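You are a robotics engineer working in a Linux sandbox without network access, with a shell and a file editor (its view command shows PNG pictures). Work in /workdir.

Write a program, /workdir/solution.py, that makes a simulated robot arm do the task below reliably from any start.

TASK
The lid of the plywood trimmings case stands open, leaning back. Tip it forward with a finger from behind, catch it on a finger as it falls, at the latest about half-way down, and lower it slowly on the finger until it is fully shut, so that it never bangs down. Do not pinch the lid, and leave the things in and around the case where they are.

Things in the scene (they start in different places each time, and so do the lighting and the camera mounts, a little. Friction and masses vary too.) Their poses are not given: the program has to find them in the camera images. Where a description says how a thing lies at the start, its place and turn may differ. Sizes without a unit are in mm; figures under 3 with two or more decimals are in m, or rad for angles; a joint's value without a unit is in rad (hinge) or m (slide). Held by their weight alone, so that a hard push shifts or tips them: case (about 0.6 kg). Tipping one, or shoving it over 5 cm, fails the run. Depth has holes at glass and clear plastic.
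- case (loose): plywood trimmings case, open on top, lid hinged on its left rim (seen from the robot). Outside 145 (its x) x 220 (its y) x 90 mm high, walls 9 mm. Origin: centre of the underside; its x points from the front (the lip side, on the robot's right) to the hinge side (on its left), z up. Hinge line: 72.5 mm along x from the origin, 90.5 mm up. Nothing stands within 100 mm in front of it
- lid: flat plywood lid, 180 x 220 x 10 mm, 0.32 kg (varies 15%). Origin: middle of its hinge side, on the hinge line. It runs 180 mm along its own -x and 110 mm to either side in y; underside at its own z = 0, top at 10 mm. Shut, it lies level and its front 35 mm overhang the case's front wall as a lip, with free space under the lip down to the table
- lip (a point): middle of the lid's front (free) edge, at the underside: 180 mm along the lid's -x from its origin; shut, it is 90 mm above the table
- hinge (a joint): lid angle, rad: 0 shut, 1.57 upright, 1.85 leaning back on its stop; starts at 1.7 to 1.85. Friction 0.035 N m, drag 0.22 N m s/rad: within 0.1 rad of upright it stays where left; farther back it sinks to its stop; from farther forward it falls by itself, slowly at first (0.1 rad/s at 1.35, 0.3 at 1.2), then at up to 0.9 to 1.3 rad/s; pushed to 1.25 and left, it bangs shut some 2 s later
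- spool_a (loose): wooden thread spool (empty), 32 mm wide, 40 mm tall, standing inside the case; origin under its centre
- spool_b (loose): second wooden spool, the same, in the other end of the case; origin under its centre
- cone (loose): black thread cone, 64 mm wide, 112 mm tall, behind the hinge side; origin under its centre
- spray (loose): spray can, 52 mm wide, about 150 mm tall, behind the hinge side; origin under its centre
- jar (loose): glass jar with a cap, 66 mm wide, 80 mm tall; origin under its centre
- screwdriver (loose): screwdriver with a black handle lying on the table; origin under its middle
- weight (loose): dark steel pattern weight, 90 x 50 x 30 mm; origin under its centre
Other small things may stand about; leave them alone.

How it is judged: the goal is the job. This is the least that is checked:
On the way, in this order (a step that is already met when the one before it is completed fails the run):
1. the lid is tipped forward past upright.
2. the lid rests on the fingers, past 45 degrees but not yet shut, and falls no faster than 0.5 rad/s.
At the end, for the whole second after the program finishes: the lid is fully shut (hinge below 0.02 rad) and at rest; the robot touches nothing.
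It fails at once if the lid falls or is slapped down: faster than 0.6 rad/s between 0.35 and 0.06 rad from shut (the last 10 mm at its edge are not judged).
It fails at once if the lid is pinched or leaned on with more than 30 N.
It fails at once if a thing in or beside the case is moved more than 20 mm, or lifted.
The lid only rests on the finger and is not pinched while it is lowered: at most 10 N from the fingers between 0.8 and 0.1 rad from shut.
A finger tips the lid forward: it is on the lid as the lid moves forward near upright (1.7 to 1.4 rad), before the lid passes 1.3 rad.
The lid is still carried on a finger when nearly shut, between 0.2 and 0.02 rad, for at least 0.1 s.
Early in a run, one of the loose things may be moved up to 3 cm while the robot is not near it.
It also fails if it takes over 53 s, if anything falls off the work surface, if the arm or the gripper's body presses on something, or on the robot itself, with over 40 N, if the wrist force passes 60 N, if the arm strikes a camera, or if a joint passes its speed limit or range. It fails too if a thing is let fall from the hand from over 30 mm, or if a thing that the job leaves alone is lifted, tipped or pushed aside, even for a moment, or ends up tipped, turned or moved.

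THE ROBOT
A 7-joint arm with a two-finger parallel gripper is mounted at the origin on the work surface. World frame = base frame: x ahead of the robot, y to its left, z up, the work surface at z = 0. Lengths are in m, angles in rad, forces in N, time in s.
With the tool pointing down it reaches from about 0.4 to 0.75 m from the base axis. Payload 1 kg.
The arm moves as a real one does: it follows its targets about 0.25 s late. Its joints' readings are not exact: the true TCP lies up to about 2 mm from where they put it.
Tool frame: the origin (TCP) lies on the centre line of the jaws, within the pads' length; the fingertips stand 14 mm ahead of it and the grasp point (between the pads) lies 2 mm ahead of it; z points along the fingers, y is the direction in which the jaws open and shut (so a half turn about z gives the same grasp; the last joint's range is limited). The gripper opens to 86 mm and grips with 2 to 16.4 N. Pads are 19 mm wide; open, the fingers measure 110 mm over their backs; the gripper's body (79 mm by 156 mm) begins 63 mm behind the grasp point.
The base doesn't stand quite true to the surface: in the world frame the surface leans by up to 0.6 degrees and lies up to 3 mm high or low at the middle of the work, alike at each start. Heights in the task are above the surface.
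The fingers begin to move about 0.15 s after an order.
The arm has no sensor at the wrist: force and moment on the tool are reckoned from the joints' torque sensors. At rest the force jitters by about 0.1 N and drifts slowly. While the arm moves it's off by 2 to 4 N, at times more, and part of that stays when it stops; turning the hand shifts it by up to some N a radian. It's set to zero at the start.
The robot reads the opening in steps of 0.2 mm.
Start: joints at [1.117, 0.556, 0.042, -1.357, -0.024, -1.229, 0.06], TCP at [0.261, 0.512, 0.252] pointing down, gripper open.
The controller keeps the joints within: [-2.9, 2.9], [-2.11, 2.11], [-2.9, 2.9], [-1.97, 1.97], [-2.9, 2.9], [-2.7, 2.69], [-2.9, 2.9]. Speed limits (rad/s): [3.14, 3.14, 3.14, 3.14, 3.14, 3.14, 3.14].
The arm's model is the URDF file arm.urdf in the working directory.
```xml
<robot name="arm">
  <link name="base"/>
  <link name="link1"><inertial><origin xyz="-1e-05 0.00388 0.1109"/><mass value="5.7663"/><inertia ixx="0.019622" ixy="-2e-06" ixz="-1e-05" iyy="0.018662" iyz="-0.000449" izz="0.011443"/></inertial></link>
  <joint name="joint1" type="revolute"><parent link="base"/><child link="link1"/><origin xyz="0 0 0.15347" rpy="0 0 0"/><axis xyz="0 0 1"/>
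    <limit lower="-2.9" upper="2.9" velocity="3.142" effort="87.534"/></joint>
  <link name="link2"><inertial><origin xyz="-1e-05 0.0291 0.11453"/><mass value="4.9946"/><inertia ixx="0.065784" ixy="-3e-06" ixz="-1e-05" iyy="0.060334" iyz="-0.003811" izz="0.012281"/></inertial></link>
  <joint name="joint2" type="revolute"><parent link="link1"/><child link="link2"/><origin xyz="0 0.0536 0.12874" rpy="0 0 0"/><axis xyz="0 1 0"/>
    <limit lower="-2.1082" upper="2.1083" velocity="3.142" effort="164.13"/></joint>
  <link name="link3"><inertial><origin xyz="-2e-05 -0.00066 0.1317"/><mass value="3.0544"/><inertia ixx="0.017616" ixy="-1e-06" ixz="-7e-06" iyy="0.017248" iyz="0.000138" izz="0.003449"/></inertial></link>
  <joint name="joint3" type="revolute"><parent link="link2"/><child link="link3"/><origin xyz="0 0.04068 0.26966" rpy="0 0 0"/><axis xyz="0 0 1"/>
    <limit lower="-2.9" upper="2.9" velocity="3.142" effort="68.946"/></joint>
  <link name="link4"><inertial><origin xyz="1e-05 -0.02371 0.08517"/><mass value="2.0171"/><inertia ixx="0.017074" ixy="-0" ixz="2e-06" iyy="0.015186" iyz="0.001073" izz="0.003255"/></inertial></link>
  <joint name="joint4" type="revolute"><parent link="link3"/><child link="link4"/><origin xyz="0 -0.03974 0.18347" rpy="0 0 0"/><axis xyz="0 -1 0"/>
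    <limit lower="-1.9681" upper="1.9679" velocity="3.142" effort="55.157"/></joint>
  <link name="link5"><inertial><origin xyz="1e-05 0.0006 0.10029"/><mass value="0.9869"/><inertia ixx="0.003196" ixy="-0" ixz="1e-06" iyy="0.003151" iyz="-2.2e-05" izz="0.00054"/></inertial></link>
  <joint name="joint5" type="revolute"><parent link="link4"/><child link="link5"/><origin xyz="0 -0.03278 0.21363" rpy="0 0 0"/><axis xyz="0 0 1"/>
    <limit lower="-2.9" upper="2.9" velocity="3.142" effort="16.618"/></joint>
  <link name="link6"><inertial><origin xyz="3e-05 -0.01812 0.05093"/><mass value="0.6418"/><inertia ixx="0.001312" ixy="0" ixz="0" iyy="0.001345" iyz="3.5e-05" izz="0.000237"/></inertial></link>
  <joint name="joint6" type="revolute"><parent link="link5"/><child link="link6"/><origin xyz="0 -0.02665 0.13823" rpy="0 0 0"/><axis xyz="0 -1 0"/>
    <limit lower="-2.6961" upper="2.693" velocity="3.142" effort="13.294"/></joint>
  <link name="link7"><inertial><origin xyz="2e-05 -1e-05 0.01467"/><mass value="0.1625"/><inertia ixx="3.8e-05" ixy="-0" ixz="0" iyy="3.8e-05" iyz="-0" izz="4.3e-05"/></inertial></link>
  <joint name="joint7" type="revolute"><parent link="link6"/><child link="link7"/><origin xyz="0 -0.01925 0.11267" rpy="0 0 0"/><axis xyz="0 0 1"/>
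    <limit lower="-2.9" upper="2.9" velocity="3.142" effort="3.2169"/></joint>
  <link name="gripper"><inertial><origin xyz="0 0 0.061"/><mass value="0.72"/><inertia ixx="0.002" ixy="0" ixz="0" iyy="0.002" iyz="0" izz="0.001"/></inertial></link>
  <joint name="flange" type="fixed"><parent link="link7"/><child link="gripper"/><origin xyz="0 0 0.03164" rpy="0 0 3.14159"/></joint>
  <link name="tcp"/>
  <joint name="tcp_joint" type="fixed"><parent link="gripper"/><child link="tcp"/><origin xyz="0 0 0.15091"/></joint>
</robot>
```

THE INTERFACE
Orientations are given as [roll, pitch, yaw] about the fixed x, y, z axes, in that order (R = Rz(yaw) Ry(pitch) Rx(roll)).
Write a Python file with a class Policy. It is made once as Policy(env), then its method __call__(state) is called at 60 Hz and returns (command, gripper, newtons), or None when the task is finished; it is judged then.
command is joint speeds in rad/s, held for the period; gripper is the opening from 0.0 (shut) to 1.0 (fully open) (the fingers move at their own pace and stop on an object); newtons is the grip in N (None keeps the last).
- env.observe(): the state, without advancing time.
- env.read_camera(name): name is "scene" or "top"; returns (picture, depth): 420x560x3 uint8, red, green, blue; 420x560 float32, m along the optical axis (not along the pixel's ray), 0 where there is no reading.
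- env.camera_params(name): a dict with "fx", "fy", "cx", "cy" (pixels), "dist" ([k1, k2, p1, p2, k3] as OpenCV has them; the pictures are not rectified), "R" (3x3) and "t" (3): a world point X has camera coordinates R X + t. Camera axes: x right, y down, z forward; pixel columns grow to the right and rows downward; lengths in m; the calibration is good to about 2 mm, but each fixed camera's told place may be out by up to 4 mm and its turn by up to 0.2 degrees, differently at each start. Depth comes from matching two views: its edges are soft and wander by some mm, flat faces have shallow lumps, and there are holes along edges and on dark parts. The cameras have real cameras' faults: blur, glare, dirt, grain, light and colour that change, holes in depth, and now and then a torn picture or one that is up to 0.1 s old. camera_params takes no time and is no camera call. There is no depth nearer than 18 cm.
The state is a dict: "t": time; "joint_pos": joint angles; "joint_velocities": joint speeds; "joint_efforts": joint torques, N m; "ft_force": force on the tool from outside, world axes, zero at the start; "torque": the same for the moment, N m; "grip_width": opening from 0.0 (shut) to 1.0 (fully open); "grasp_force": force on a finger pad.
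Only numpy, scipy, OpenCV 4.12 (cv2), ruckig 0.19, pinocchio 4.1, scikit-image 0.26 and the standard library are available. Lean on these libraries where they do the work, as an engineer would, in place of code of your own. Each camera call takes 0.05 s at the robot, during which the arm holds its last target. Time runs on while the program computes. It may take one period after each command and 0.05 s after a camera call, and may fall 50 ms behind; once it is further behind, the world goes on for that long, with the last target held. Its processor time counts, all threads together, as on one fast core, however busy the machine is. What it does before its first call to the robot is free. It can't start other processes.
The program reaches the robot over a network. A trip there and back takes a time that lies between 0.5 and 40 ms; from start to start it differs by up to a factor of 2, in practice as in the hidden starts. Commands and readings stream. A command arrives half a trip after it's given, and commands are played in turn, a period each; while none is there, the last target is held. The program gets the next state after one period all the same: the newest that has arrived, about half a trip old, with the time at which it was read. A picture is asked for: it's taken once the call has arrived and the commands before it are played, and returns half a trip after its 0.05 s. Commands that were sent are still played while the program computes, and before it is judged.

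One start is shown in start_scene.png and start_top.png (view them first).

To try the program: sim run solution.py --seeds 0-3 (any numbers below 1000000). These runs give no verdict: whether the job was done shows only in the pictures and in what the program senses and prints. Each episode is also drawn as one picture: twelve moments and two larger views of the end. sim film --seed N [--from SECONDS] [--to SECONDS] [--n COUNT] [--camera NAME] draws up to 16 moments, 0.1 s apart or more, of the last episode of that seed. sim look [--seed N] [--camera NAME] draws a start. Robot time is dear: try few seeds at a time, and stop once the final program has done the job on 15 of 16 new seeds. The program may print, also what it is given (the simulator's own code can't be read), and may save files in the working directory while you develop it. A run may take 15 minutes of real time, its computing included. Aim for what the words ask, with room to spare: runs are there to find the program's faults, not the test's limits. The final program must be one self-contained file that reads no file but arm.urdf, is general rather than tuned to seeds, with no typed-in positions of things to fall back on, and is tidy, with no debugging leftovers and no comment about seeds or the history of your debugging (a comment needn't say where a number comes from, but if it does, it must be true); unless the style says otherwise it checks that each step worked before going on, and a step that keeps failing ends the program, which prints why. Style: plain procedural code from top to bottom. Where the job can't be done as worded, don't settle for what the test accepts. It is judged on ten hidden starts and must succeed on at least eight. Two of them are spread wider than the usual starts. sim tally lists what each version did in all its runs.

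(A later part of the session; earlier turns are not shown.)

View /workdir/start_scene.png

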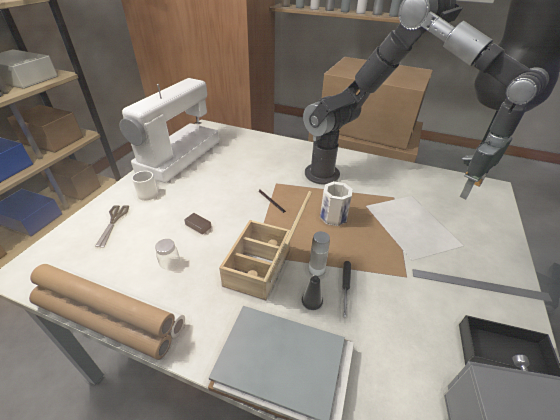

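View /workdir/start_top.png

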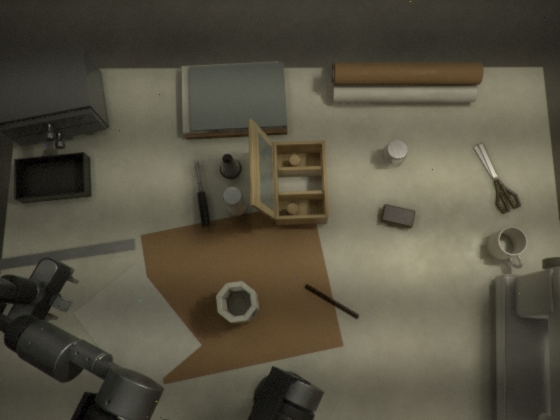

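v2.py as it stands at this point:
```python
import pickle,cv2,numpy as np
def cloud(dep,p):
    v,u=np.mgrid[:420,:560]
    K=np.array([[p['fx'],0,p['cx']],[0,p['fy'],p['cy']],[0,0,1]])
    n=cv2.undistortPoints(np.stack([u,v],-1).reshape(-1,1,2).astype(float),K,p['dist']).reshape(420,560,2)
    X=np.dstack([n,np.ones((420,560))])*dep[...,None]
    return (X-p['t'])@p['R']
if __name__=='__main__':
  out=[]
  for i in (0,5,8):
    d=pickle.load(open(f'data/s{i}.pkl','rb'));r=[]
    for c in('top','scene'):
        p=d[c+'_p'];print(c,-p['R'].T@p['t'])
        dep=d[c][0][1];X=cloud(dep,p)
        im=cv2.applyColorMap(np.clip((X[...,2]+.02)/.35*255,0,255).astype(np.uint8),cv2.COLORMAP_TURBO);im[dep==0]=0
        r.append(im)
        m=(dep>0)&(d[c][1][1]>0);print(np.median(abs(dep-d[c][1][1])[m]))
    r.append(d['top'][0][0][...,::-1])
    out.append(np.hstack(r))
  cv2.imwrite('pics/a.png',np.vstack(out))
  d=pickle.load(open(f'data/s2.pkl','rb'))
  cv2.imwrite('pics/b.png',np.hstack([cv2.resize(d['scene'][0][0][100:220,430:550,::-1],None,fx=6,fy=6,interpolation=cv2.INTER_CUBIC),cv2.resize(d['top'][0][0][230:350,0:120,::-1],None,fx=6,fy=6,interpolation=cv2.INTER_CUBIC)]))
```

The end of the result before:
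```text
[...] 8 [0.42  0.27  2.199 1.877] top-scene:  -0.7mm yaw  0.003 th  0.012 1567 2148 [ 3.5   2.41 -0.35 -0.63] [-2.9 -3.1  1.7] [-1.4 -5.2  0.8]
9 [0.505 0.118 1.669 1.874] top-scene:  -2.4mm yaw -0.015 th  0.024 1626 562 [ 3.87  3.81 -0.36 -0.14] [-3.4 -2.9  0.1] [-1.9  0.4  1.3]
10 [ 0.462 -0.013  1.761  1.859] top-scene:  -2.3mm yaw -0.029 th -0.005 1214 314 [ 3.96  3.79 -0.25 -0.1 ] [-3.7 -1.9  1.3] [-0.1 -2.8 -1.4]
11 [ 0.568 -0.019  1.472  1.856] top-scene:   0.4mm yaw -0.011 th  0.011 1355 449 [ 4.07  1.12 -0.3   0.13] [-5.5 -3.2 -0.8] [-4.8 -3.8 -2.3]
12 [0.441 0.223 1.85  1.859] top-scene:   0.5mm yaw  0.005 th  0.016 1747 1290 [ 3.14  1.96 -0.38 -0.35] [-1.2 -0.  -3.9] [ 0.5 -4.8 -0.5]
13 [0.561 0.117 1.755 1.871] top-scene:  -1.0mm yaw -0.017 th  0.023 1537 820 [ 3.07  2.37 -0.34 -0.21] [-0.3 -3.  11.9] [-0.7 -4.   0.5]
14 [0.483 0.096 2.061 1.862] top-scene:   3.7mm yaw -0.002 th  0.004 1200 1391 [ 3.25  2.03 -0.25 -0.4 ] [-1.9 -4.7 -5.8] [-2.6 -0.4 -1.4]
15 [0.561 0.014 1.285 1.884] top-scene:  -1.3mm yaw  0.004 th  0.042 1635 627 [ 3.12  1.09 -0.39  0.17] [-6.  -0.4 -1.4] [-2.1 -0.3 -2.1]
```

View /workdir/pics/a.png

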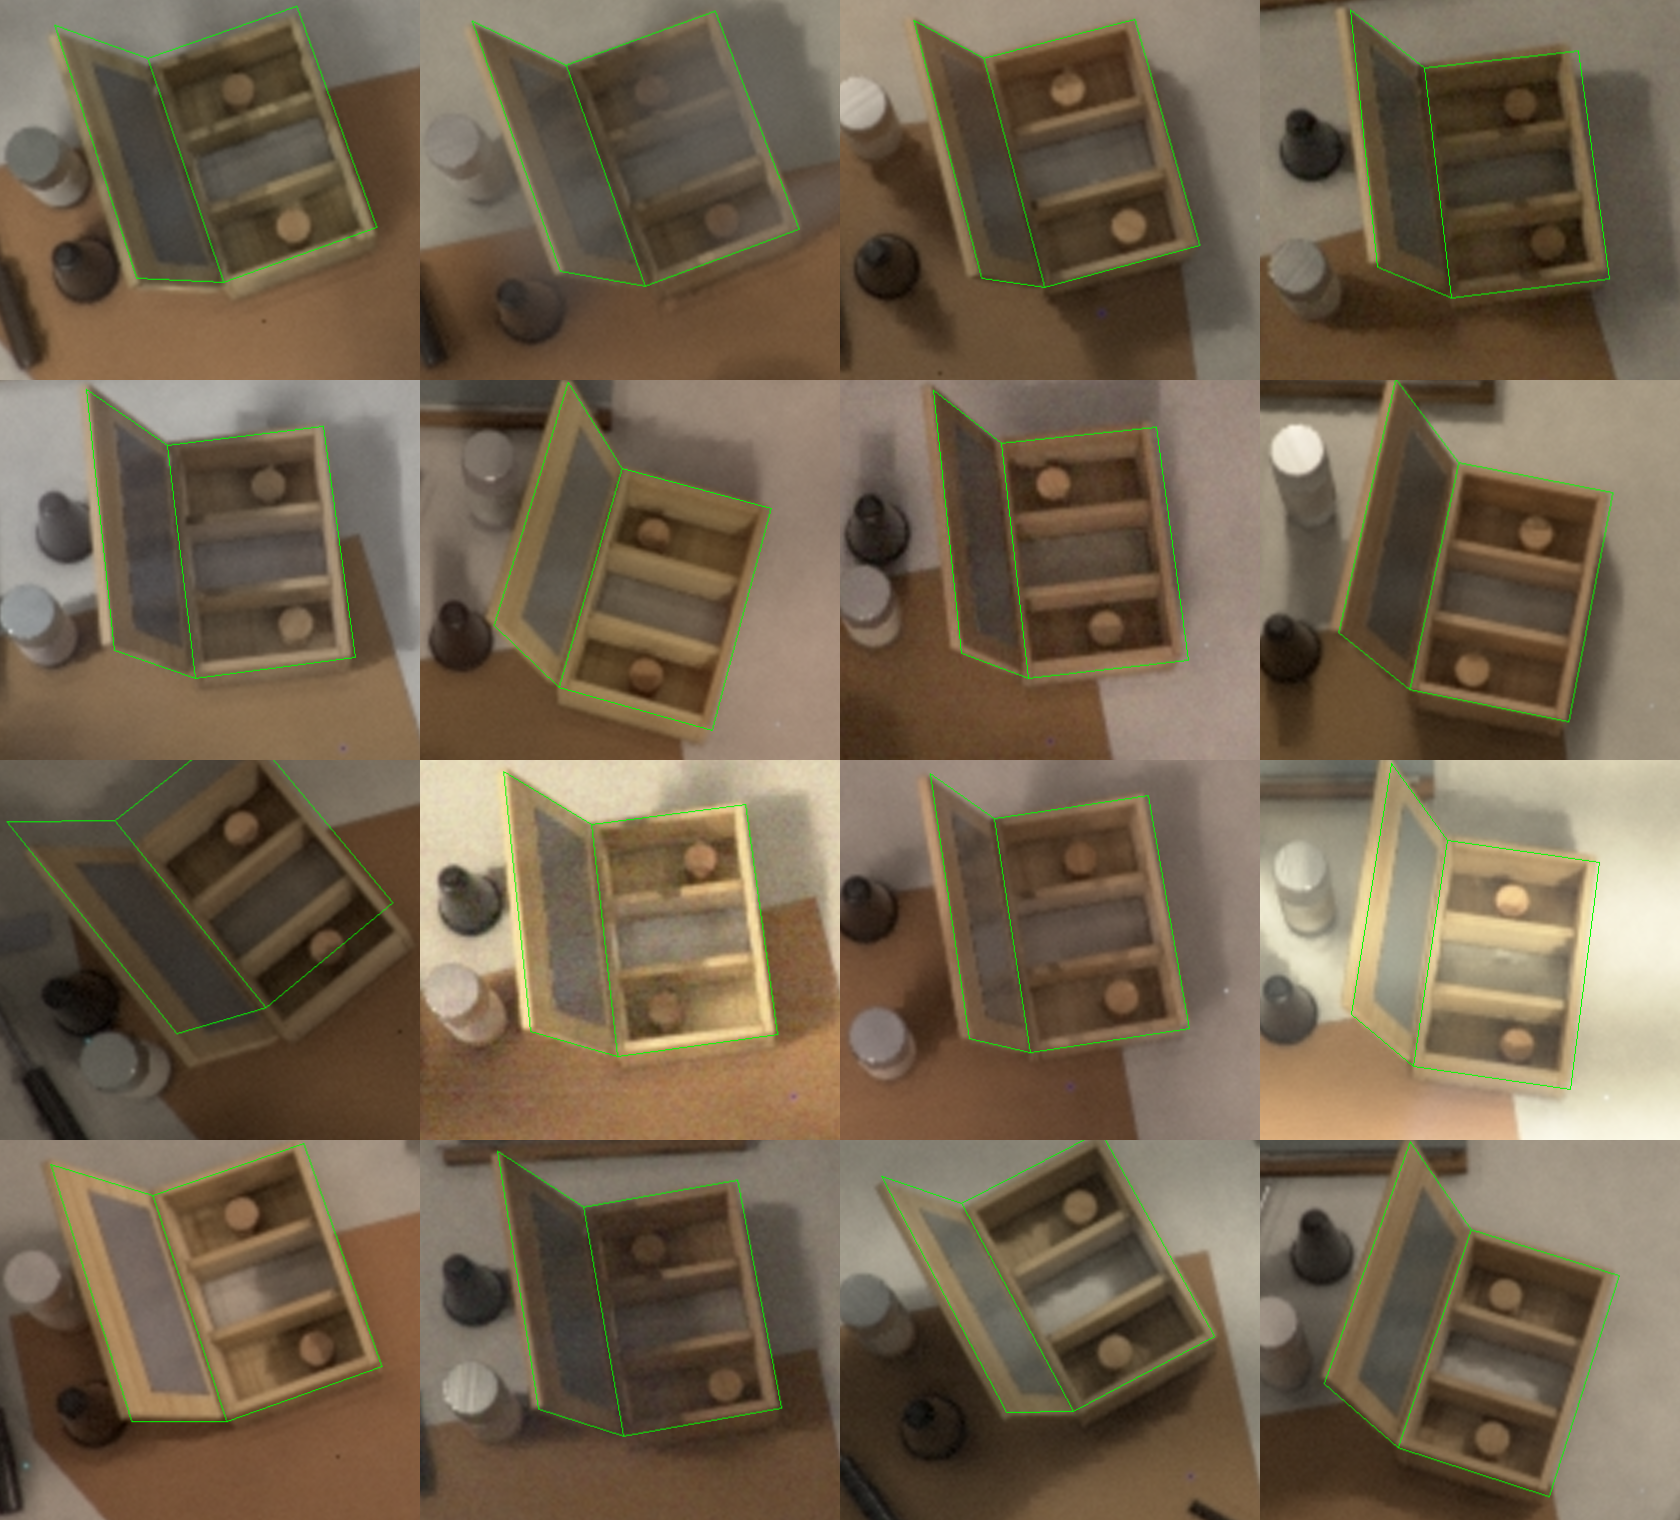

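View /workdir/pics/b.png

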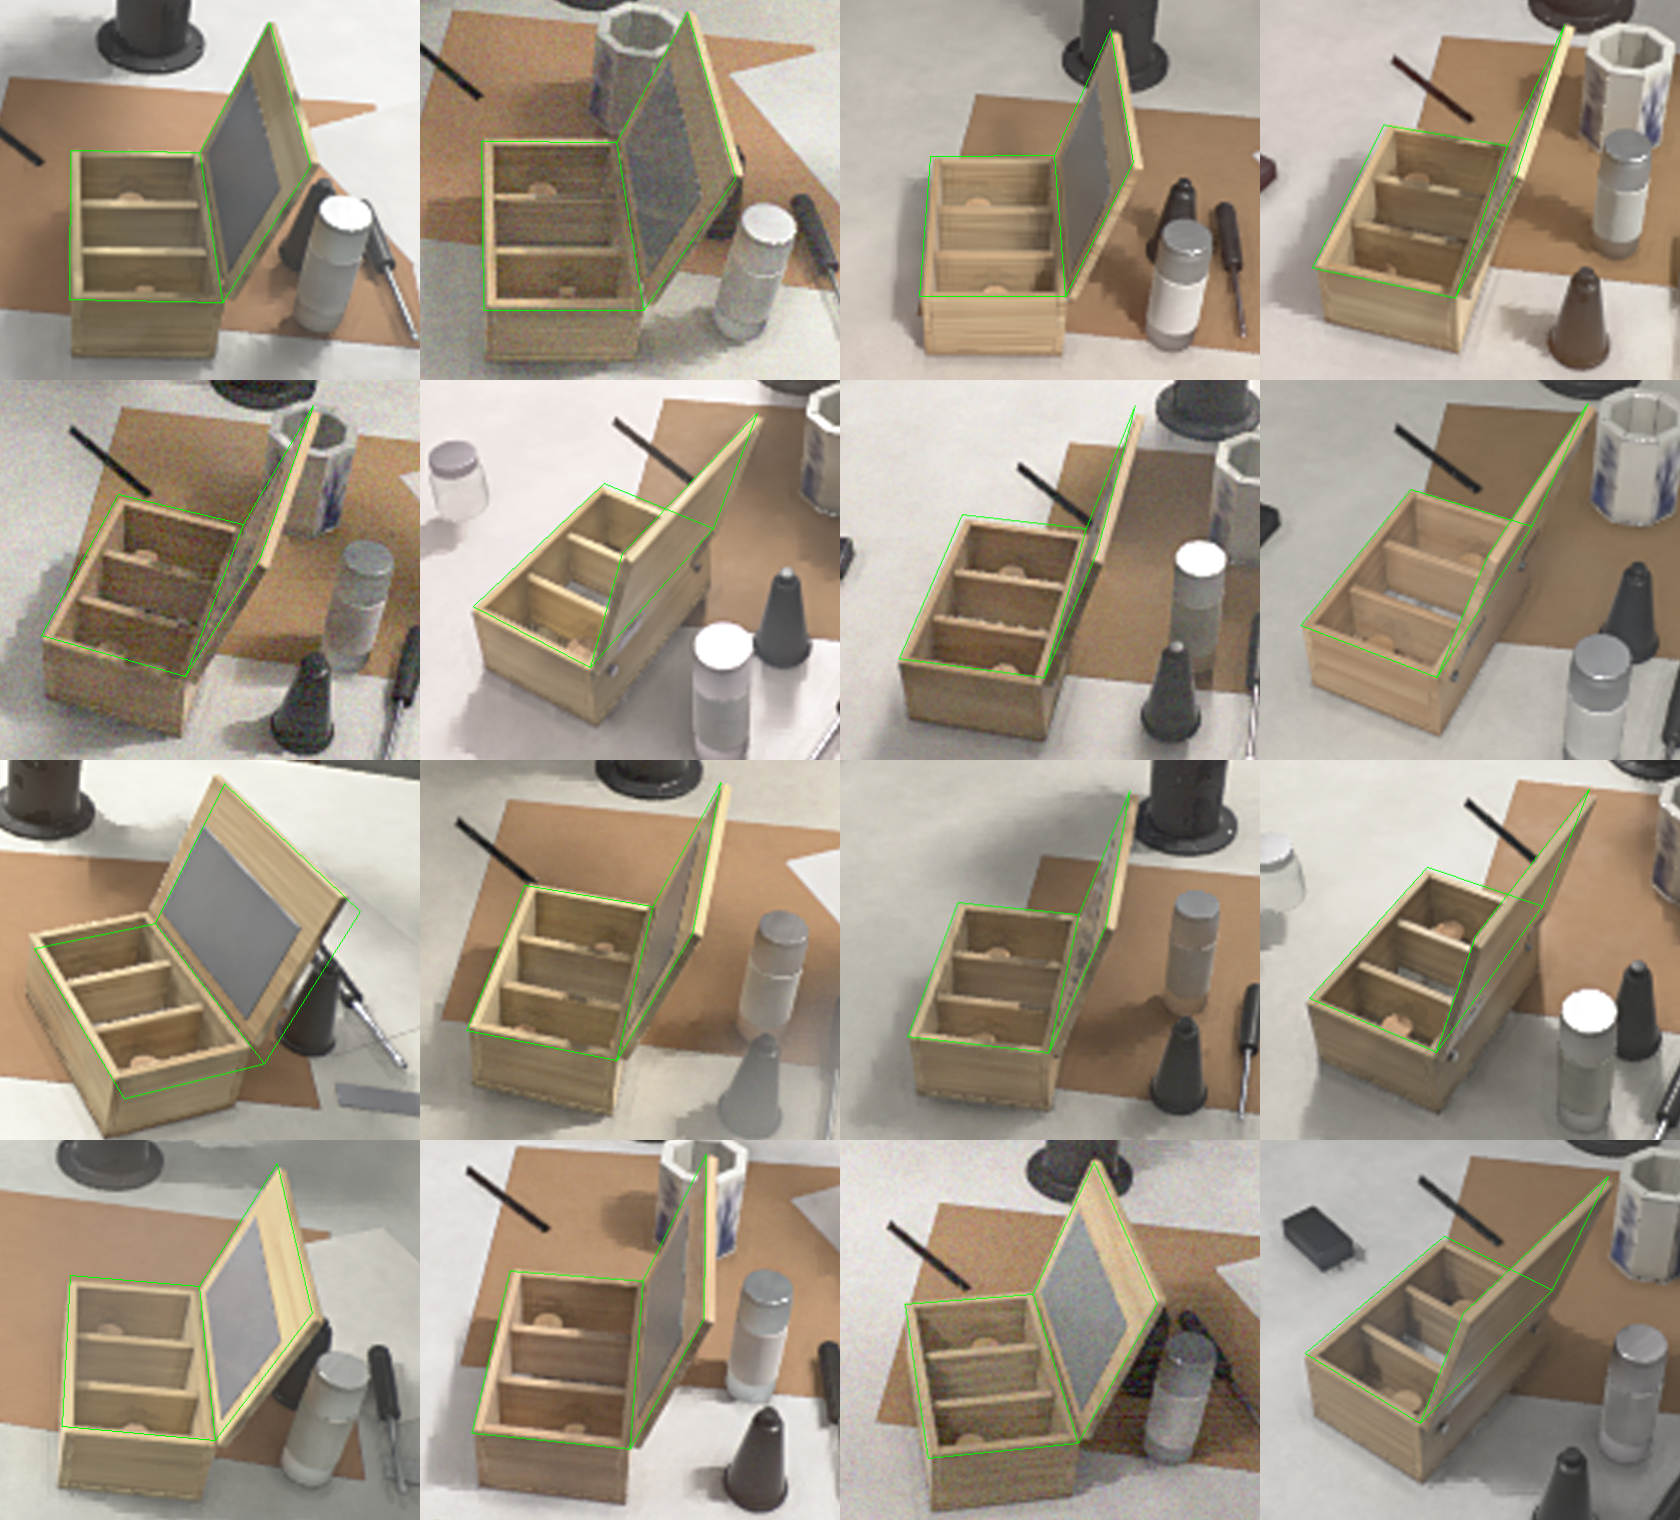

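```bash
cd /workdir; cat > solution.py <<'E'
"""Shut the lid of the trimmings case gently.

The hand comes down over the lid's free edge with its jaws apart, one finger on either side, and then
swings about the hinge. The rear finger tips the lid past upright; the lid falls onto the front finger
and rides down on it. The jaws always stay far wider than the lid is thick, so it is never pinched.
"""
import os
from collections import namedtuple
from types import SimpleNamespace

import cv2
import numpy as np
import pinocchio as pin
import ruckig
from scipy import ndimage
from scipy.interpolate import CubicSpline
from scipy.optimize import least_squares
from scipy.spatial.transform import Rotation

# Case and lid (m, rad).
HINGE_HEIGHT = 0.0905
LID_LENGTH = 0.180
LID_WIDTH = 0.220
LID_THICKNESS = 0.010
LID_STOP = 1.85

# Robot.
PERIOD = 1 / 60
JAW_MAX = 0.086
FINGERTIP_AHEAD = 0.014
GRIP_NEWTONS = 10.0
SETTLE_SECONDS = 0.5
FORCE_GUARD = 20.0

# The manoeuvre. A "carry angle" is the angle the lid has when it rests on the front finger.
JAW_CATCH = 0.046           # opening while tipping and catching; it sets how far the lid falls freely
FREE_PLAY = (JAW_CATCH - LID_THICKNESS) / LID_LENGTH
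CATCH_ANGLE = 1.02          # carry angle at which the hand waits for the falling lid
END_ANGLE = -0.03           # carry angle a little below shut, so that the rim takes the lid over
END_PITCH = 0.70            # slope of the hand at the end; it keeps the hand's body above the low things
SWING_SPEED = 0.18          # rad/s about the hinge
HOVER_HEIGHT = 0.075
LATEST_RETRY = 20.0         # s; a later attempt would not finish in time

UP = np.array([0.0, 0.0, 1.0])

Case = namedtuple("Case", "hinge yaw")          # middle of the hinge line, and the heading of the case's x
View = namedtuple("View", "points eye table")   # one camera's points (z above the table) and table plane
Grip = namedtuple("Grip", "flip shift lean")    # half turn of the hand; its place and lean along the hinge


class StepFailed(Exception):
    """A step went wrong in a way that ends the program."""


# ---------------------------------------------------------------- seeing

def read_view(env, camera, frames=3):
    """Points over the work area from the median of a few depth pictures, levelled on the table."""
    params = env.camera_params(camera)
    depths = np.array([env.read_camera(camera)[1] for _ in range(frames)])
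    rows, cols = np.nonzero((depths > 0).all(axis=0))
    matrix = np.array([[params["fx"], 0, params["cx"]], [0, params["fy"], params["cy"]], [0, 0, 1]])
    pixels = np.stack([cols, rows], axis=1).astype(float)[:, None]
    rays = cv2.undistortPoints(pixels, matrix, np.asarray(params["dist"], float))[:, 0]
    local = np.c_[rays, np.ones(len(rays))] * np.median(depths[:, rows, cols], axis=0)[:, None]
    points = (local - params["t"]) @ params["R"]
    reach = np.hypot(points[:, 0], points[:, 1])
    points = points[(reach > 0.22) & (reach < 0.85) & (points[:, 0] > 0.15)
                    & (points[:, 2] > -0.04) & (points[:, 2] < 0.32)]

    basis = np.c_[points[:, :2], np.ones(len(points))]
    table = np.zeros(3)
    for band in (0.025, 0.010, 0.006, 0.006):
        flat = np.abs(points[:, 2] - basis @ table) < band
        table = np.linalg.lstsq(basis[flat], points[flat, 2], rcond=None)[0]
    points[:, 2] -= basis @ table
    return View(points, -params["R"].T @ params["t"], table)


def lid_coordinates(points, hinge_xy, yaw, angle):
    """Points as (from the hinge to the lip, along the hinge, off the lid's underside)."""
    offset = points - np.r_[hinge_xy, HINGE_HEIGHT]
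    x, y, z = (offset @ Rotation.from_euler("z", yaw).as_matrix()).T
    return np.stack([z * np.sin(angle) - x * np.cos(angle), y, x * np.sin(angle) + z * np.cos(angle)], axis=-1)


def guess_lid(view):
    """Rough (hinge_xy, yaw) from the tall, narrow thing that is as long as the lid; None if there is none."""
    tall = view.points[(view.points[:, 2] > 0.19) & (view.points[:, 2] < 0.28), :2]
    if len(tall) < 100:
        return None
    cells = ((tall - tall.min(axis=0)) / 0.01).astype(int)
    counts = np.zeros(cells.max(axis=0) + 1)
    np.add.at(counts, tuple(cells.T), 1)
    labels = ndimage.label(counts >= 3, structure=np.ones((3, 3)))[0][tuple(cells.T)]
    for label in 1 + np.argsort(-np.bincount(labels)[1:]):
        blob = tall[labels == label]
        if len(blob) < 100:
            break
        axes = np.linalg.svd(blob - blob.mean(axis=0), full_matrices=False)[2]
        low, high = np.percentile(blob @ axes.T, [1, 99], axis=0)
        length, width = high - low
        if abs(length - LID_WIDTH) < 0.04 and width < 0.07:
            back = axes[1] * np.sign(axes[1][1])    # the hinge is on the robot's left
            return (low + high) / 2 @ axes - 0.04 * back, np.arctan2(back[1], back[0])
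    return None


def fit_lid(views, hinge_xy, yaw):
    """Fit the open lid's plane to the points; returns (hinge_xy, yaw, angle), or None for a poor fit."""
    angle = LID_STOP
    for band in (0.030, 0.015, 0.012):
        points, faces = [], []
        for view in views:
            out, along, off = lid_coordinates(view.points, hinge_xy, yaw, angle).T
            on_lid = (out > 0.02) & (out < 0.165) & (np.abs(along) < 0.095)
            on_lid &= np.abs(off - LID_THICKNESS / 2) < band
            sees_top = lid_coordinates(view.eye, hinge_xy, yaw, angle)[2] > 0
            points.append(view.points[on_lid])
            faces.append(np.full(on_lid.sum(), LID_THICKNESS * sees_top))
        points, faces = np.vstack(points), np.concatenate(faces)
        if len(points) < 300:
            return None
        back = np.array([np.cos(yaw), np.sin(yaw)])
        fit = least_squares(lambda p: lid_coordinates(points, hinge_xy + p[0] * back, p[1], p[2])[:, 2] - faces,
                            [0.0, yaw, angle], loss="soft_l1", f_scale=0.003)
        hinge_xy, yaw, angle = hinge_xy + fit.x[0] * back, fit.x[1], fit.x[2]
    if fit.fun.std() > 0.006 or not 1.5 < angle < 2.0:
        return None
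    return hinge_xy, yaw, angle


def find_case(top, scene):
    """The case and its open lid's angle, or None."""
    guess = guess_lid(top) or guess_lid(scene)
    fit = guess and fit_lid([top, scene], *guess)
    if not fit:
        return None
    hinge_xy, yaw, angle = fit
    table_height = np.clip((top.table + scene.table) / 2 @ np.r_[hinge_xy, 1], -0.004, 0.004)
    return Case(np.r_[hinge_xy, table_height + HINGE_HEIGHT], yaw), min(angle, LID_STOP)


def lid_angle(view, case):
    """The lid's angle from the points in the ring it sweeps, inside the fingers' reach; nan if unseen."""
    front, along, up = lid_coordinates(view.points, case.hinge[:2], case.yaw, 0.0).T
    radius, angles = np.hypot(front, up), np.arctan2(up, front)
    ring = (radius > 0.085) & (radius < 0.13) & (np.abs(along) < 0.09) & (angles > -0.02) & (angles < 2.2)
    radius, angles = radius[ring], angles[ring]
    if (angles > 0.25).sum() > 40:      # a raised lid: leave out the case's dividers
        radius, angles = radius[angles > 0.25], angles[angles > 0.25]
    if len(angles) < 20:
        return np.nan
    sees_top = lid_coordinates(view.eye, case.hinge[:2], case.yaw, np.median(angles))[2] > 0
    return np.median(angles - sees_top * LID_THICKNESS / radius)


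# ---------------------------------------------------------------- planning

def tool_pose(robot, joints):
    pin.framesForwardKinematics(robot.model, robot.data, joints)
    return robot.data.oMf[robot.tcp].copy()


def solve_joints(robot, pose, joints):
    """Joint angles for a tool pose, near the given ones; None if it is out of comfortable reach."""
    for _ in range(40):
        error = pin.log6(tool_pose(robot, joints).actInv(pose)).vector
        if np.linalg.norm(error) < 1e-5:
            inside = np.abs(joints) < robot.model.upperPositionLimit - 0.08
            elbow_bent = abs(joints[3]) > 0.45
            return joints if inside.all() and elbow_bent else None
        jacobian = pin.computeFrameJacobian(robot.model, robot.data, joints, robot.tcp)
        joints = joints + jacobian.T @ np.linalg.solve(jacobian @ jacobian.T + 1e-5 * np.eye(6), error)
    return None


def shifted(pose, offset):
    return pin.SE3(pose.rotation, pose.translation + offset)


def carry_opening(angle):
    """The jaws open wide on the way down, which lifts the hand's body relative to the carrying finger."""
    return np.interp(angle, [0.35, CATCH_ANGLE], [JAW_MAX, JAW_CATCH])


def carry_pose(case, grip, angle):
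    """The tool pose at which the lip, at this lid angle, rests on the front finger's pad."""
    front = -np.array([np.cos(case.yaw), np.sin(case.yaw), 0.0])
    to_robot = np.cross(front, UP)
    pitch = END_PITCH + angle * (1 - END_PITCH / 1.5)       # the fingers are parallel to the lid at 1.5 rad
    to_wrist = np.cos(pitch) * front + np.sin(pitch) * UP
    across = np.cos(pitch) * UP - np.sin(pitch) * front
    overlap = 0.023 + 0.005 * angle                         # fingertip past the lip; it eases out going down
    lip = case.hinge + LID_LENGTH * (np.cos(angle) * front + np.sin(angle) * UP) + grip.shift * to_robot
    fingertips = lip - overlap * to_wrist + carry_opening(angle) / 2 * across
    tool_z = -np.cos(grip.lean) * to_wrist - np.sin(grip.lean) * to_robot
    tool_y = grip.flip * across
    return pin.SE3(np.c_[np.cross(tool_y, tool_z), tool_y, tool_z], fingertips - FINGERTIP_AHEAD * tool_z)


def line(start, end, count=8):
    """Waypoints (pose, opening) along a straight line, with the jaws wide open."""
    turn = pin.log3(start.rotation.T @ end.rotation)
    return [(pin.SE3(start.rotation @ pin.exp3(s * turn), (1 - s) * start.translation + s * end.translation),
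             JAW_MAX) for s in np.linspace(0, 1, count)]


def arc(case, grip, start, end, count=30):
    """Waypoints (pose, opening) about the hinge between two carry angles."""
    return [(carry_pose(case, grip, a), carry_opening(a)) for a in np.linspace(start, end, count)]


def solve_path(robot, waypoints, joints):
    """Rows of seven joint angles and the opening for the waypoints; None if the arm can't follow them."""
    rows = []
    for pose, opening in waypoints:
        previous, joints = joints, solve_joints(robot, pose, joints)
        if joints is None or np.abs(joints - previous).max() > 0.3:
            return None
        rows.append(np.r_[joints, opening])
    return np.array(rows)


def plan_with_grip(robot, case, entry_angle, grip):
    """Joint paths for every leg of the job, by name; None if one of them is out of reach."""
    front = -np.array([np.cos(case.yaw), np.sin(case.yaw), 0.0])
    start = tool_pose(robot, robot.target)
    entry, end = carry_pose(case, grip, entry_angle), carry_pose(case, grip, END_ANGLE)
    hover = shifted(entry, HOVER_HEIGHT * UP)
    raised = shifted(start, (hover.translation[2] - start.translation[2]) * UP)
    clear = shifted(end, 0.035 * front)
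    legs = {"rise": line(start, raised),
            "travel": line(raised, hover, 30),
            "descend": line(hover, entry),
            "tip": arc(case, grip, entry_angle, CATCH_ANGLE),
            "lower": arc(case, grip, CATCH_ANGLE, END_ANGLE),
            "slide out": line(end, clear),
            "leave": line(clear, shifted(clear, 0.01 * front + 0.08 * UP))}
    paths, joints = {}, robot.target
    for name, waypoints in legs.items():
        paths[name] = solve_path(robot, waypoints, joints)
        if paths[name] is None:
            return None
        joints = paths[name][-1, :7]
    return paths


def plan_job(robot, case, entry_angle):
    """Take the lid in the middle if possible, else nearer the robot and with the hand leaning towards it."""
    for shift, lean in ((0, 0), (0.03, 0.15), (0.04, 0.3), (0.05, 0.45), (-0.03, -0.15), (-0.04, -0.3)):
        plans = [plan_with_grip(robot, case, entry_angle, Grip(flip, shift, lean)) for flip in (1, -1)]
        plans = [paths for paths in plans if paths]
        if plans:
            return min(plans, key=lambda paths: np.abs(paths["lower"][:, 6]).max())
    raise StepFailed("the lid's way down is out of the arm's reach")


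# ---------------------------------------------------------------- moving

def command(robot, joints):
    """One period's command, which takes the arm's target to these joint angles."""
    speeds = (joints - robot.target) / PERIOD
    robot.target = joints
    return speeds, float(np.clip(robot.opening / JAW_MAX, 0, 1)), GRIP_NEWTONS


def hold(robot, seconds):
    for _ in range(round(seconds / PERIOD)):
        yield command(robot, robot.target)


def follow(robot, path, seconds):
    """Run along a path, cruising at the pace that covers it in `seconds`; give up on a hard contact."""
    spline = CubicSpline(np.linspace(0, 1, len(path)), path)
    request, progress = ruckig.InputParameter(1), ruckig.Trajectory(1)
    request.current_position, request.target_position = [0.0], [1.0]
    request.max_velocity, request.max_acceleration, request.max_jerk = [1 / seconds], [2.5 / seconds], [12 / seconds]
    ruckig.Ruckig(1).calculate(request, progress)
    force_before = robot.state["ft_force"]
    for t in np.arange(PERIOD, progress.duration + PERIOD, PERIOD):
        if np.linalg.norm(robot.state["ft_force"] - force_before) > FORCE_GUARD:
            raise StepFailed("the hand ran into something")
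        row = spline(progress.at_time(min(t, progress.duration))[0][0])
        robot.opening = row[7]
        yield command(robot, row[:7])


def settle(robot):
    """Let the arm catch up with its target, and check that it did."""
    yield from hold(robot, SETTLE_SECONDS)
    reached, wanted = tool_pose(robot, robot.state["joint_pos"]), tool_pose(robot, robot.target)
    miss = np.linalg.norm(reached.translation - wanted.translation)
    print("DBG settle", round(robot.state["t"], 2), ((reached.translation - wanted.translation) * 1e3).round(1), robot.state["ft_force"].round(1), round(robot.state["grip_width"] * 86, 1), robot.state["grasp_force"])
    if miss > 0.008:
        raise StepFailed(f"the hand stopped {miss * 1000:.0f} mm off its target")


def go_back(robot, paths):
    """Return from above the lid to where the arm started, out of the cameras' way."""
    yield from follow(robot, paths["travel"][::-1], 2.0)
    yield from follow(robot, paths["rise"][::-1], 0.6)
    yield from settle(robot)


def lift_off(robot, paths):
    """Draw the fingers off the lid along their own length, then move back to the hovering pose."""
    here = tool_pose(robot, robot.target)
    drawn = shifted(here, -0.06 * here.rotation[:, 2] + 0.04 * UP)
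    path = solve_path(robot, line(here, drawn), robot.target)
    if path is None:
        raise StepFailed("there is no way to lift the hand off the lid")
    yield from follow(robot, path, 1.0)
    yield from follow(robot, np.array([path[-1], paths["travel"][-1]]), 1.2)


# ---------------------------------------------------------------- the job

def tip_and_catch(env, robot):
    """One attempt to get the lid onto the front finger.

    Returns (case, paths), or None with the arm back at its start if it is worth trying again.
    """
    top, scene = read_view(env, "top"), read_view(env, "scene")
    found = find_case(top, scene)
    if not found:
        print("No open lid in sight.")
        yield from hold(robot, 1.0)
        return None
    case, open_angle = found
    entry_angle = open_angle - FREE_PLAY / 2
    paths = plan_job(robot, case, entry_angle)
    print("DBG", case, open_angle, robot.state["t"])

    yield from follow(robot, paths["rise"], 0.6)
    yield from follow(robot, paths["travel"], 2.2)
    yield from settle(robot)

    # If the case was shifted meanwhile, the lid appears at another angle about the remembered hinge.
    change = lid_angle(read_view(env, "scene"), case) - lid_angle(scene, case)
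    print("DBG change", change)
    if not abs(change) < 0.04:
        print("The lid is no longer where it was seen.")
        yield from go_back(robot, paths)
        return None

    yield from follow(robot, paths["descend"], 1.3)
    robot.opening = JAW_CATCH
    yield from settle(robot)
    yield from follow(robot, paths["tip"], (entry_angle - CATCH_ANGLE) / SWING_SPEED)
    yield from settle(robot)

    for _ in range(4):
        yield from hold(robot, 0.5)
        angle = lid_angle(read_view(env, "scene"), case)
        print("DBG caught", angle, lid_angle(read_view(env, "top"), case))
        if abs(angle - CATCH_ANGLE) < FREE_PLAY / 2:
            print(f"Caught the lid at {angle:.2f} rad.")
            return case, paths
    if not angle > 1.5:
        raise StepFailed(f"the lid is not resting on the front finger (seen at {angle:.2f} rad)")
    print("The lid did not tip.")
    yield from lift_off(robot, paths)
    yield from go_back(robot, paths)
    return None


def shut_the_lid(env, robot):
    """The whole job, as a generator of commands."""
    robot.target = np.array(robot.state["joint_pos"])
    yield from hold(robot, 1.0)     # a lid that starts short of its stop sinks back first

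    caught = None
    while not caught:
        if robot.state["t"] > LATEST_RETRY:
            raise StepFailed("repeated attempts did not get the lid onto the finger")
        caught = yield from tip_and_catch(env, robot)
    case, paths = caught

    yield from follow(robot, paths["lower"], (CATCH_ANGLE - END_ANGLE) / SWING_SPEED)
    yield from settle(robot)
    # The pad slopes down to its tip, so sliding out level also sets down a lid that is still a little open.
    yield from follow(robot, paths["slide out"], 1.5)
    yield from follow(robot, paths["leave"], 1.0)
    yield from settle(robot)

    angle = lid_angle(read_view(env, "scene"), case)
    print("DBG end", angle, lid_angle(read_view(env, "top"), case))
    if not abs(angle) < 0.06:
        raise StepFailed(f"the lid does not look shut (seen at {angle:.2f} rad)")
    print("The lid is shut.")


class Policy:
    def __init__(self, env):
        beside_program = os.path.join(os.path.dirname(os.path.abspath(__file__)), "arm.urdf")
        model = pin.buildModelFromUrdf(beside_program if os.path.exists(beside_program) else "arm.urdf")
        self.robot = SimpleNamespace(model=model, data=model.createData(), tcp=model.getFrameId("tcp"),
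                                     state=None, target=None, opening=JAW_MAX)
        self.job = shut_the_lid(env, self.robot)

    def __call__(self, state):
        self.robot.state = state
        try:
            return next(self.job, None)
        except StepFailed as reason:
            print(f"Stopped: {reason}.")
            return None
E
cat > off.py <<'E'
import pickle,time,numpy as np,solution as S
np.set_printoptions(precision=3,suppress=True,linewidth=200)
class Env:
    def __init__(s,d): s.d=d;s.i=0
    def camera_params(s,c): return s.d[c+'_p']
    def read_camera(s,c): s.i+=1;return s.d[c][s.i%3]
r=S.Policy(None).robot;r.target=np.array([1.117,0.556,0.042,-1.357,-0.024,-1.229,0.06])
for i in range(16):
    e=Env(pickle.load(open(f'data/s{i}.pkl','rb')));t=time.process_time()
    top,sc=S.read_view(e,'top'),S.read_view(e,'scene');c,a=S.find_case(top,sc);t1=time.process_time()
    p=S.plan_job(r,c,a-.1);t2=time.process_time()
    sh=[S.lid_angle(sc,c._replace(hinge=c.hinge+d*np.array([np.cos(c.yaw),np.sin(c.yaw),0]))) for d in(-.03,-.01,0,.01,.03)]
    print(i,c.hinge,round(c.yaw,3),np.array(sh),round(t1-t,2),round(t2-t1,2),p['lower'][-1,:7],np.abs(np.diff(p['travel'],axis=0)).max().round(3))
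from v2 import cloud
d=e.d;X=cloud(d['scene'][0][1],d['scene_p'])[d['scene'][0][1]>0];m=(X[:,2]>.15)&(X[:,2]<.5)&(X[:,1]<-.3)&(X[:,1]>-.9)&(X[:,0]>0)&(X[:,0]<.9);print(np.percentile(X[m],[1,99],axis=0))
rng=np.random.default_rng(0);bad=0;W=[]
for k in range(300):
    c=S.Case(np.array([rng.uniform(.38,.64),rng.uniform(-.1,.3),.09]),rng.uniform(1.1,2.35))
    try:
        p=S.plan_job(r,c,1.75);Q=np.vstack(list(p.values()))
        w=[]
        for q in Q:
            S.tool_pose(r,q[:7]);w.append([r.data.oMi[j].translation.copy() for j in(4,6)])
        w=np.array(w);W.append([w[:,0,2].min(),w[:,1,1].min(),w[:,1,2].min(),np.abs(Q[:,5]).min()])
    except S.StepFailed: bad+=1;print(c)
print(bad,np.min(W,0))
E
python off.py
```

```text
Traceback (most recent call last):
  File "/workdir/off.py", line 11, in <module>
    p=S.plan_job(r,c,a-.1);t2=time.process_time()
  File "/workdir/solution.py", line 257, in plan_job
    raise StepFailed("the lid's way down is out of the arm's reach")
solution.StepFailed: the lid's way down is out of the arm's reach
```

```bash
cd /workdir; cat > off2.py <<'E'
import numpy as np,solution as S
np.set_printoptions(precision=3,suppress=True,linewidth=200)
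r=S.Policy(None).robot;r.target=np.array([1.117,0.556,0.042,-1.357,-0.024,-1.229,0.06])
print(S.tool_pose(r,r.target))
o=S.solve_path
def sp(r,w,j):
    for i,(p,_) in enumerate(w):
        n=S.solve_joints(r,p,j)
        if n is None or abs(n-j).max()>.3: print('fail',i,j,n);return None
        j=n
    print(j);return np.array([np.r_[j,0]])
S.solve_path=sp
for f in(1,-1): S.plan_with_grip(r,S.Case(np.array([.438,.167,.09]),1.856),1.75,S.Grip(f,0,0))
E
python off2.py
```

```text
  R =
    0.452949     0.891536  0.000442278
    0.891536    -0.452949 -0.000110027
 0.000102236  0.000444144           -1
  p = 0.260802 0.512522 0.252369

[ 1.105  0.511  0.064 -1.223 -0.032 -1.408  0.065]
[ 0.374  0.266  0.251 -1.6   -0.129 -1.306 -2.774]
[ 0.393  0.331  0.23  -1.739 -0.149 -1.105 -2.747]
fail 4 [ 0.343  0.318  0.228 -1.741 -0.103 -1.099 -2.819] None
[ 1.105  0.511  0.064 -1.223 -0.032 -1.408  0.065]
[ 0.757  0.387 -0.276 -1.47   0.043 -1.311  0.203]
[ 0.76   0.452 -0.28  -1.607  0.067 -1.113  0.192]
[ 0.199  0.46  -0.192 -1.605  0.43  -1.206 -0.443]
[-0.324  0.88   0.012 -1.482  0.694 -1.425 -0.941]
[-0.371  0.911  0.013 -1.408  0.661 -1.48  -0.939]
[-0.381  0.802  0.007 -1.355  0.655 -1.616 -0.85 ]
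```

```bash
cd /workdir; sed -i 's/    p=S.plan_job(r,c,a-.1);t2/    print(c,a);p=S.plan_job(r,c,a-.1);t2/' off.py; python off.py
```

```text
Case(hinge=array([ 0.249, -0.625,  0.09 ]), yaw=np.float64(1.4642271037108872)) 1.5532220148776827
Traceback (most recent call last):
  File "/workdir/off.py", line 11, in <module>
    print(c,a);p=S.plan_job(r,c,a-.1);t2=time.process_time()
                 ~~~~~~~~~~^^^^^^^^^^
  File "/workdir/solution.py", line 257, in plan_job
    raise StepFailed("the lid's way down is out of the arm's reach")
solution.StepFailed: the lid's way down is out of the arm's reach
```

```bash
cd /workdir; python - <<'E'
s=open('solution.py').read()
a=s.index('def guess_lid');b=s.index('def fit_lid')
s=s[:a]+'''def guess_lids(view):
    """Rough (hinge_xy, yaw) for every tall, narrow thing that is about as long as the lid."""
    tall = view.points[(view.points[:, 2] > 0.19) & (view.points[:, 2] < 0.28), :2]
    if len(tall) < 100:
        return
    cells = ((tall - tall.min(axis=0)) / 0.01).astype(int)
    counts = np.zeros(cells.max(axis=0) + 1)
    np.add.at(counts, tuple(cells.T), 1)
    labels = ndimage.label(counts >= 2, structure=np.ones((3, 3)))[0][tuple(cells.T)]
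    for label in range(1, labels.max() + 1):
        blob = tall[labels == label]
        if len(blob) < 100:
            continue
        axes = np.linalg.svd(blob - blob.mean(axis=0), full_matrices=False)[2]
        low, high = np.percentile(blob @ axes.T, [1, 99], axis=0)
        length, width = high - low
        if abs(length - LID_WIDTH) < 0.05 and width < 0.08:
            back = axes[1] * np.sign(axes[1][1])    # the hinge is on the robot's left
            yield (low + high) / 2 @ axes - 0.04 * back, np.arctan2(back[1], back[0])


'''+s[b:]
a=s.index('def find_case');b=s.index('    table_height')
s=s[:a]+'''def outline_seen(views, hinge_xy, yaw, angle):
    """The share of the case's rim and the lid's free edge that has measured points on it."""
    side, front = LID_WIDTH / 2 - WALL / 2, CASE_DEPTH - WALL / 2
    lip = LID_LENGTH * np.array([np.cos(angle), 0, np.sin(angle)])
    edges = [([0, -side, 0], [front, -side, 0]), ([0, side, 0], [front, side, 0]),
             ([front, -side, 0], [front, side, 0]), (lip - [0, side, 0], lip + [0, side, 0])]
    outline = np.vstack([np.linspace(start, end, 15) for start, end in edges])
    points = lid_coordinates(np.vstack([view.points for view in views]), hinge_xy, yaw, 0.0)
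    points = points[np.linalg.norm(points, axis=1) < 0.25]
    return np.mean(KDTree(points).query(outline)[0] < 0.012)


def find_case(top, scene):
    """The case and its open lid's angle, or None."""
    views = [top, scene]
    fits = [fit_lid(views, *guess) for view in views for guess in guess_lids(view)]
    scored = [(outline_seen(views, *fit), fit) for fit in fits if fit]
    print("DBG scores", [(round(s, 2), f[0].round(3)) for s, f in scored])
    score, fit = max(scored, key=lambda pair: pair[0], default=(0, None))
    if score < 0.7:
        return None
    hinge_xy, yaw, angle = fit
'''+s[b:]
s=s.replace('HINGE_HEIGHT = 0.0905','CASE_DEPTH = 0.145\nWALL = 0.009\nHINGE_HEIGHT = 0.0905').replace('from scipy.spatial.transform','from scipy.spatial import KDTree\nfrom scipy.spatial.transform').replace('not 1.5 < angle < 2.0','not 1.6 < angle < 2.0')
open('solution.py','w').write(s)
E
sed -i 's/print(c,a);//' off.py; python off.py
```

```text
DBG scores [(np.float64(1.0), array([0.431, 0.165])), (np.float64(0.98), array([0.441, 0.168]))]
0 [0.431 0.165 0.089] 1.851 [2.11  1.93  1.843 1.753 1.573] 0.78 0.08 [-0.327  0.874  0.    -1.506  0.699 -1.418 -0.96 ] 0.021
DBG scores [(np.float64(0.95), array([0.518, 0.173])), (np.float64(0.95), array([0.517, 0.173]))]
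1 [0.518 0.173 0.095] 1.922 [2.117 1.938 1.848 1.757 1.576] 0.81 0.09 [-0.317  1.002  0.144 -1.141  0.598 -1.556 -0.743] 0.02
DBG scores [(np.float64(0.93), array([0.454, 0.045])), (np.float64(0.97), array([0.463, 0.049]))]
2 [0.463 0.049 0.089] 1.921 [2.141 1.96  1.87  1.777 1.596] 0.73 0.06 [-0.468  1.018  0.041 -1.153  0.549 -1.662 -0.935] 0.032
DBG scores [(np.float64(0.97), array([0.544, 0.031])), (np.float64(0.97), array([0.547, 0.032]))]
3 [0.544 0.031 0.09 ] 1.623 [nan nan nan nan nan] 0.75 0.07 [-0.564  1.     0.076 -1.174  0.655 -1.538 -0.778] 0.031
DBG scores [(np.float64(1.0), array([0.526, 0.086])), (np.float64(0.95), array([0.537, 0.086]))]
4 [0.526 0.086 0.091] 1.617 [2.115 1.939 1.847 1.761 1.493] 0.76 0.07 [-0.496  0.929  0.05  -1.342  0.715 -1.437 -0.815] 0.027
DBG scores [(np.float64(0.95), array([ 0.579, -0.009])), (np.float64(0.93), array([ 0.586, -0.011]))]
5 [ 0.579 -0.009  0.091] 1.369 [2.181 1.967 1.878 1.79  1.612] 0.7 0.08 [-0.652  0.951  0.052 -1.285  0.76  -1.412 -0.739] 0.041
DBG scores [(np.float64(0.93), array([ 0.521, -0.03 ])), (np.float64(0.95), array([ 0.533, -0.028]))]
6 [ 0.533 -0.028  0.089] 1.718 [  nan 1.955   nan   nan   nan] 0.74 0.06 [-0.615  1.098  0.102 -0.944  0.559 -1.717 -0.785] 0.036
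DBG scores [(np.float64(0.98), array([0.549, 0.025])), (np.float64(0.98), array([0.561, 0.023]))]
7 [0.549 0.025 0.092] 1.462 [  nan 2.076 1.987 1.81  1.634] 0.85 0.07 [-0.6    0.931  0.035 -1.333  0.748 -1.425 -0.794] 0.032
DBG scores [(np.float64(0.87), array([0.396, 0.253])), (np.float64(1.0), array([0.404, 0.259]))]
8 [0.404 0.259 0.091] 2.19 [2.13  1.956 1.868 1.779 1.598] 0.86 0.1 [-0.108  0.93   0.105 -1.337  0.59  -1.503 -0.877] 0.015
DBG scores [(np.float64(1.0), array([0.509, 0.118])), (np.float64(0.95), array([0.513, 0.119]))]
9 [0.509 0.118 0.091] 1.668 [2.124 1.955 1.867 1.783 1.515] 0.95 0.1 [-0.442  0.909  0.046 -1.392  0.722 -1.416 -0.837] 0.024
DBG scores [(np.float64(0.98), array([ 0.461, -0.013])), (np.float64(0.85), array([ 0.477, -0.009]))]
10 [ 0.461 -0.013  0.091] 1.758 [2.13  1.951 1.871 1.785 1.525] 0.95 0.11 [-0.595  1.005 -0.003 -1.189  0.585 -1.648 -0.958] 0.037
DBG scores [(np.float64(0.92), array([ 0.572, -0.019])), (np.float64(0.87), array([ 0.588, -0.021]))]
11 [ 0.572 -0.019  0.089] 1.477 [2.173 2.029 1.848 1.757 1.581] 0.95 0.1 [-0.649  1.01   0.077 -1.148  0.686 -1.515 -0.731] 0.037
DBG scores [(np.float64(0.98), array([0.444, 0.224])), (np.float64(0.98), array([0.453, 0.226]))]
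12 [0.444 0.224 0.088] 1.849 [2.113 1.929 1.842 1.753 1.573] 1.0 0.1 [-0.253  0.859  0.047 -1.53   0.74  -1.345 -0.891] 0.014
DBG scores [(np.float64(1.0), array([0.563, 0.118])), (np.float64(1.0), array([0.568, 0.119]))]
13 [0.563 0.118 0.095] 1.756 [2.121 1.945 1.855 1.768 1.592] 0.9 0.08 [-0.425  1.018  0.144 -1.1    0.625 -1.543 -0.693] 0.026
DBG scores [(np.float64(1.0), array([0.478, 0.094])), (np.float64(1.0), array([0.481, 0.095]))]
14 [0.478 0.094 0.087] 2.062 [2.115 1.934 1.844 1.755 1.572] 0.73 0.06 [-0.372  1.068  0.113 -1.028  0.495 -1.717 -0.875] 0.027
DBG scores [(np.float64(0.93), array([0.564, 0.013])), (np.float64(0.93), array([0.57 , 0.011]))]
15 [0.564 0.013 0.089] 1.287 [2.18  1.946 1.855 1.768 1.594] 0.76 0.07 [-0.639  0.88   0.012 -1.474  0.846 -1.304 -0.805] 0.037
[[ 0.006 -0.727  0.153]
 [ 0.351 -0.608  0.311]]
Case(hinge=array([0.623, 0.226, 0.09 ]), yaw=1.1034231252126852)
Case(hinge=array([ 0.603, -0.087,  0.09 ]), yaw=2.01206930803743)
Case(hinge=array([0.54 , 0.053, 0.09 ]), yaw=2.3465124197365137)
Case(hinge=array([ 0.622, -0.054,  0.09 ]), yaw=2.0112688963453866)
Case(hinge=array([0.621, 0.287, 0.09 ]), yaw=1.1183828812067116)
Case(hinge=array([0.387, 0.188, 0.09 ]), yaw=1.1199896619044651)
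Case(hinge=array([0.397, 0.237, 0.09 ]), yaw=1.1833625109588768)
Case(hinge=array([0.47 , 0.072, 0.09 ]), yaw=2.307577600980088)
Case(hinge=array([ 0.625, -0.049,  0.09 ]), yaw=2.180972869250968)
Case(hinge=array([ 0.516, -0.064,  0.09 ]), yaw=2.327428366408383)
Case(hinge=array([ 0.529, -0.097,  0.09 ]), yaw=2.0658115015317358)
Case(hinge=array([0.607, 0.089, 0.09 ]), yaw=2.240777417051107)
Case(hinge=array([ 0.399, -0.072,  0.09 ]), yaw=2.186067867934149)
Case(hinge=array([0.59 , 0.096, 0.09 ]), yaw=2.3358691667097746)
Case(hinge=array([0.55 , 0.265, 0.09 ]), yaw=1.1815880205141143)
Case(hinge=array([0.599, 0.07 , 0.09 ]), yaw=2.3246108856370706)
Case(hinge=array([ 0.531, -0.024,  0.09 ]), yaw=2.3194162230335253)
Case(hinge=array([ 0.483, -0.019,  0.09 ]), yaw=2.272381385794987)
Case(hinge=array([0.638, 0.006, 0.09 ]), yaw=2.1383678318971637)
Case(hinge=array([0.608, 0.258, 0.09 ]), yaw=1.1603319937523693)
Case(hinge=array([ 0.55 , -0.001,  0.09 ]), yaw=2.2678575478223277)
Case(hinge=array([0.566, 0.094, 0.09 ]), yaw=2.3493766903212836)
Case(hinge=array([0.423, 0.223, 0.09 ]), yaw=1.1282631631836002)
Case(hinge=array([0.41 , 0.168, 0.09 ]), yaw=1.1082481547258811)
Case(hinge=array([0.451, 0.275, 0.09 ]), yaw=1.1315409451307932)
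Case(hinge=array([ 0.632, -0.071,  0.09 ]), yaw=2.0766315815353766)
Case(hinge=array([0.577, 0.074, 0.09 ]), yaw=2.3284549314927068)
Case(hinge=array([0.625, 0.221, 0.09 ]), yaw=1.2529594332443836)
Case(hinge=array([ 0.592, -0.064,  0.09 ]), yaw=2.2406823843170685)
Case(hinge=array([ 0.472, -0.095,  0.09 ]), yaw=2.262384404579598)
Case(hinge=array([0.427, 0.209, 0.09 ]), yaw=1.1192664701514525)
Case(hinge=array([ 0.499, -0.082,  0.09 ]), yaw=2.1118995588374005)
32 [ 0.408 -0.525  0.292  0.594]
```

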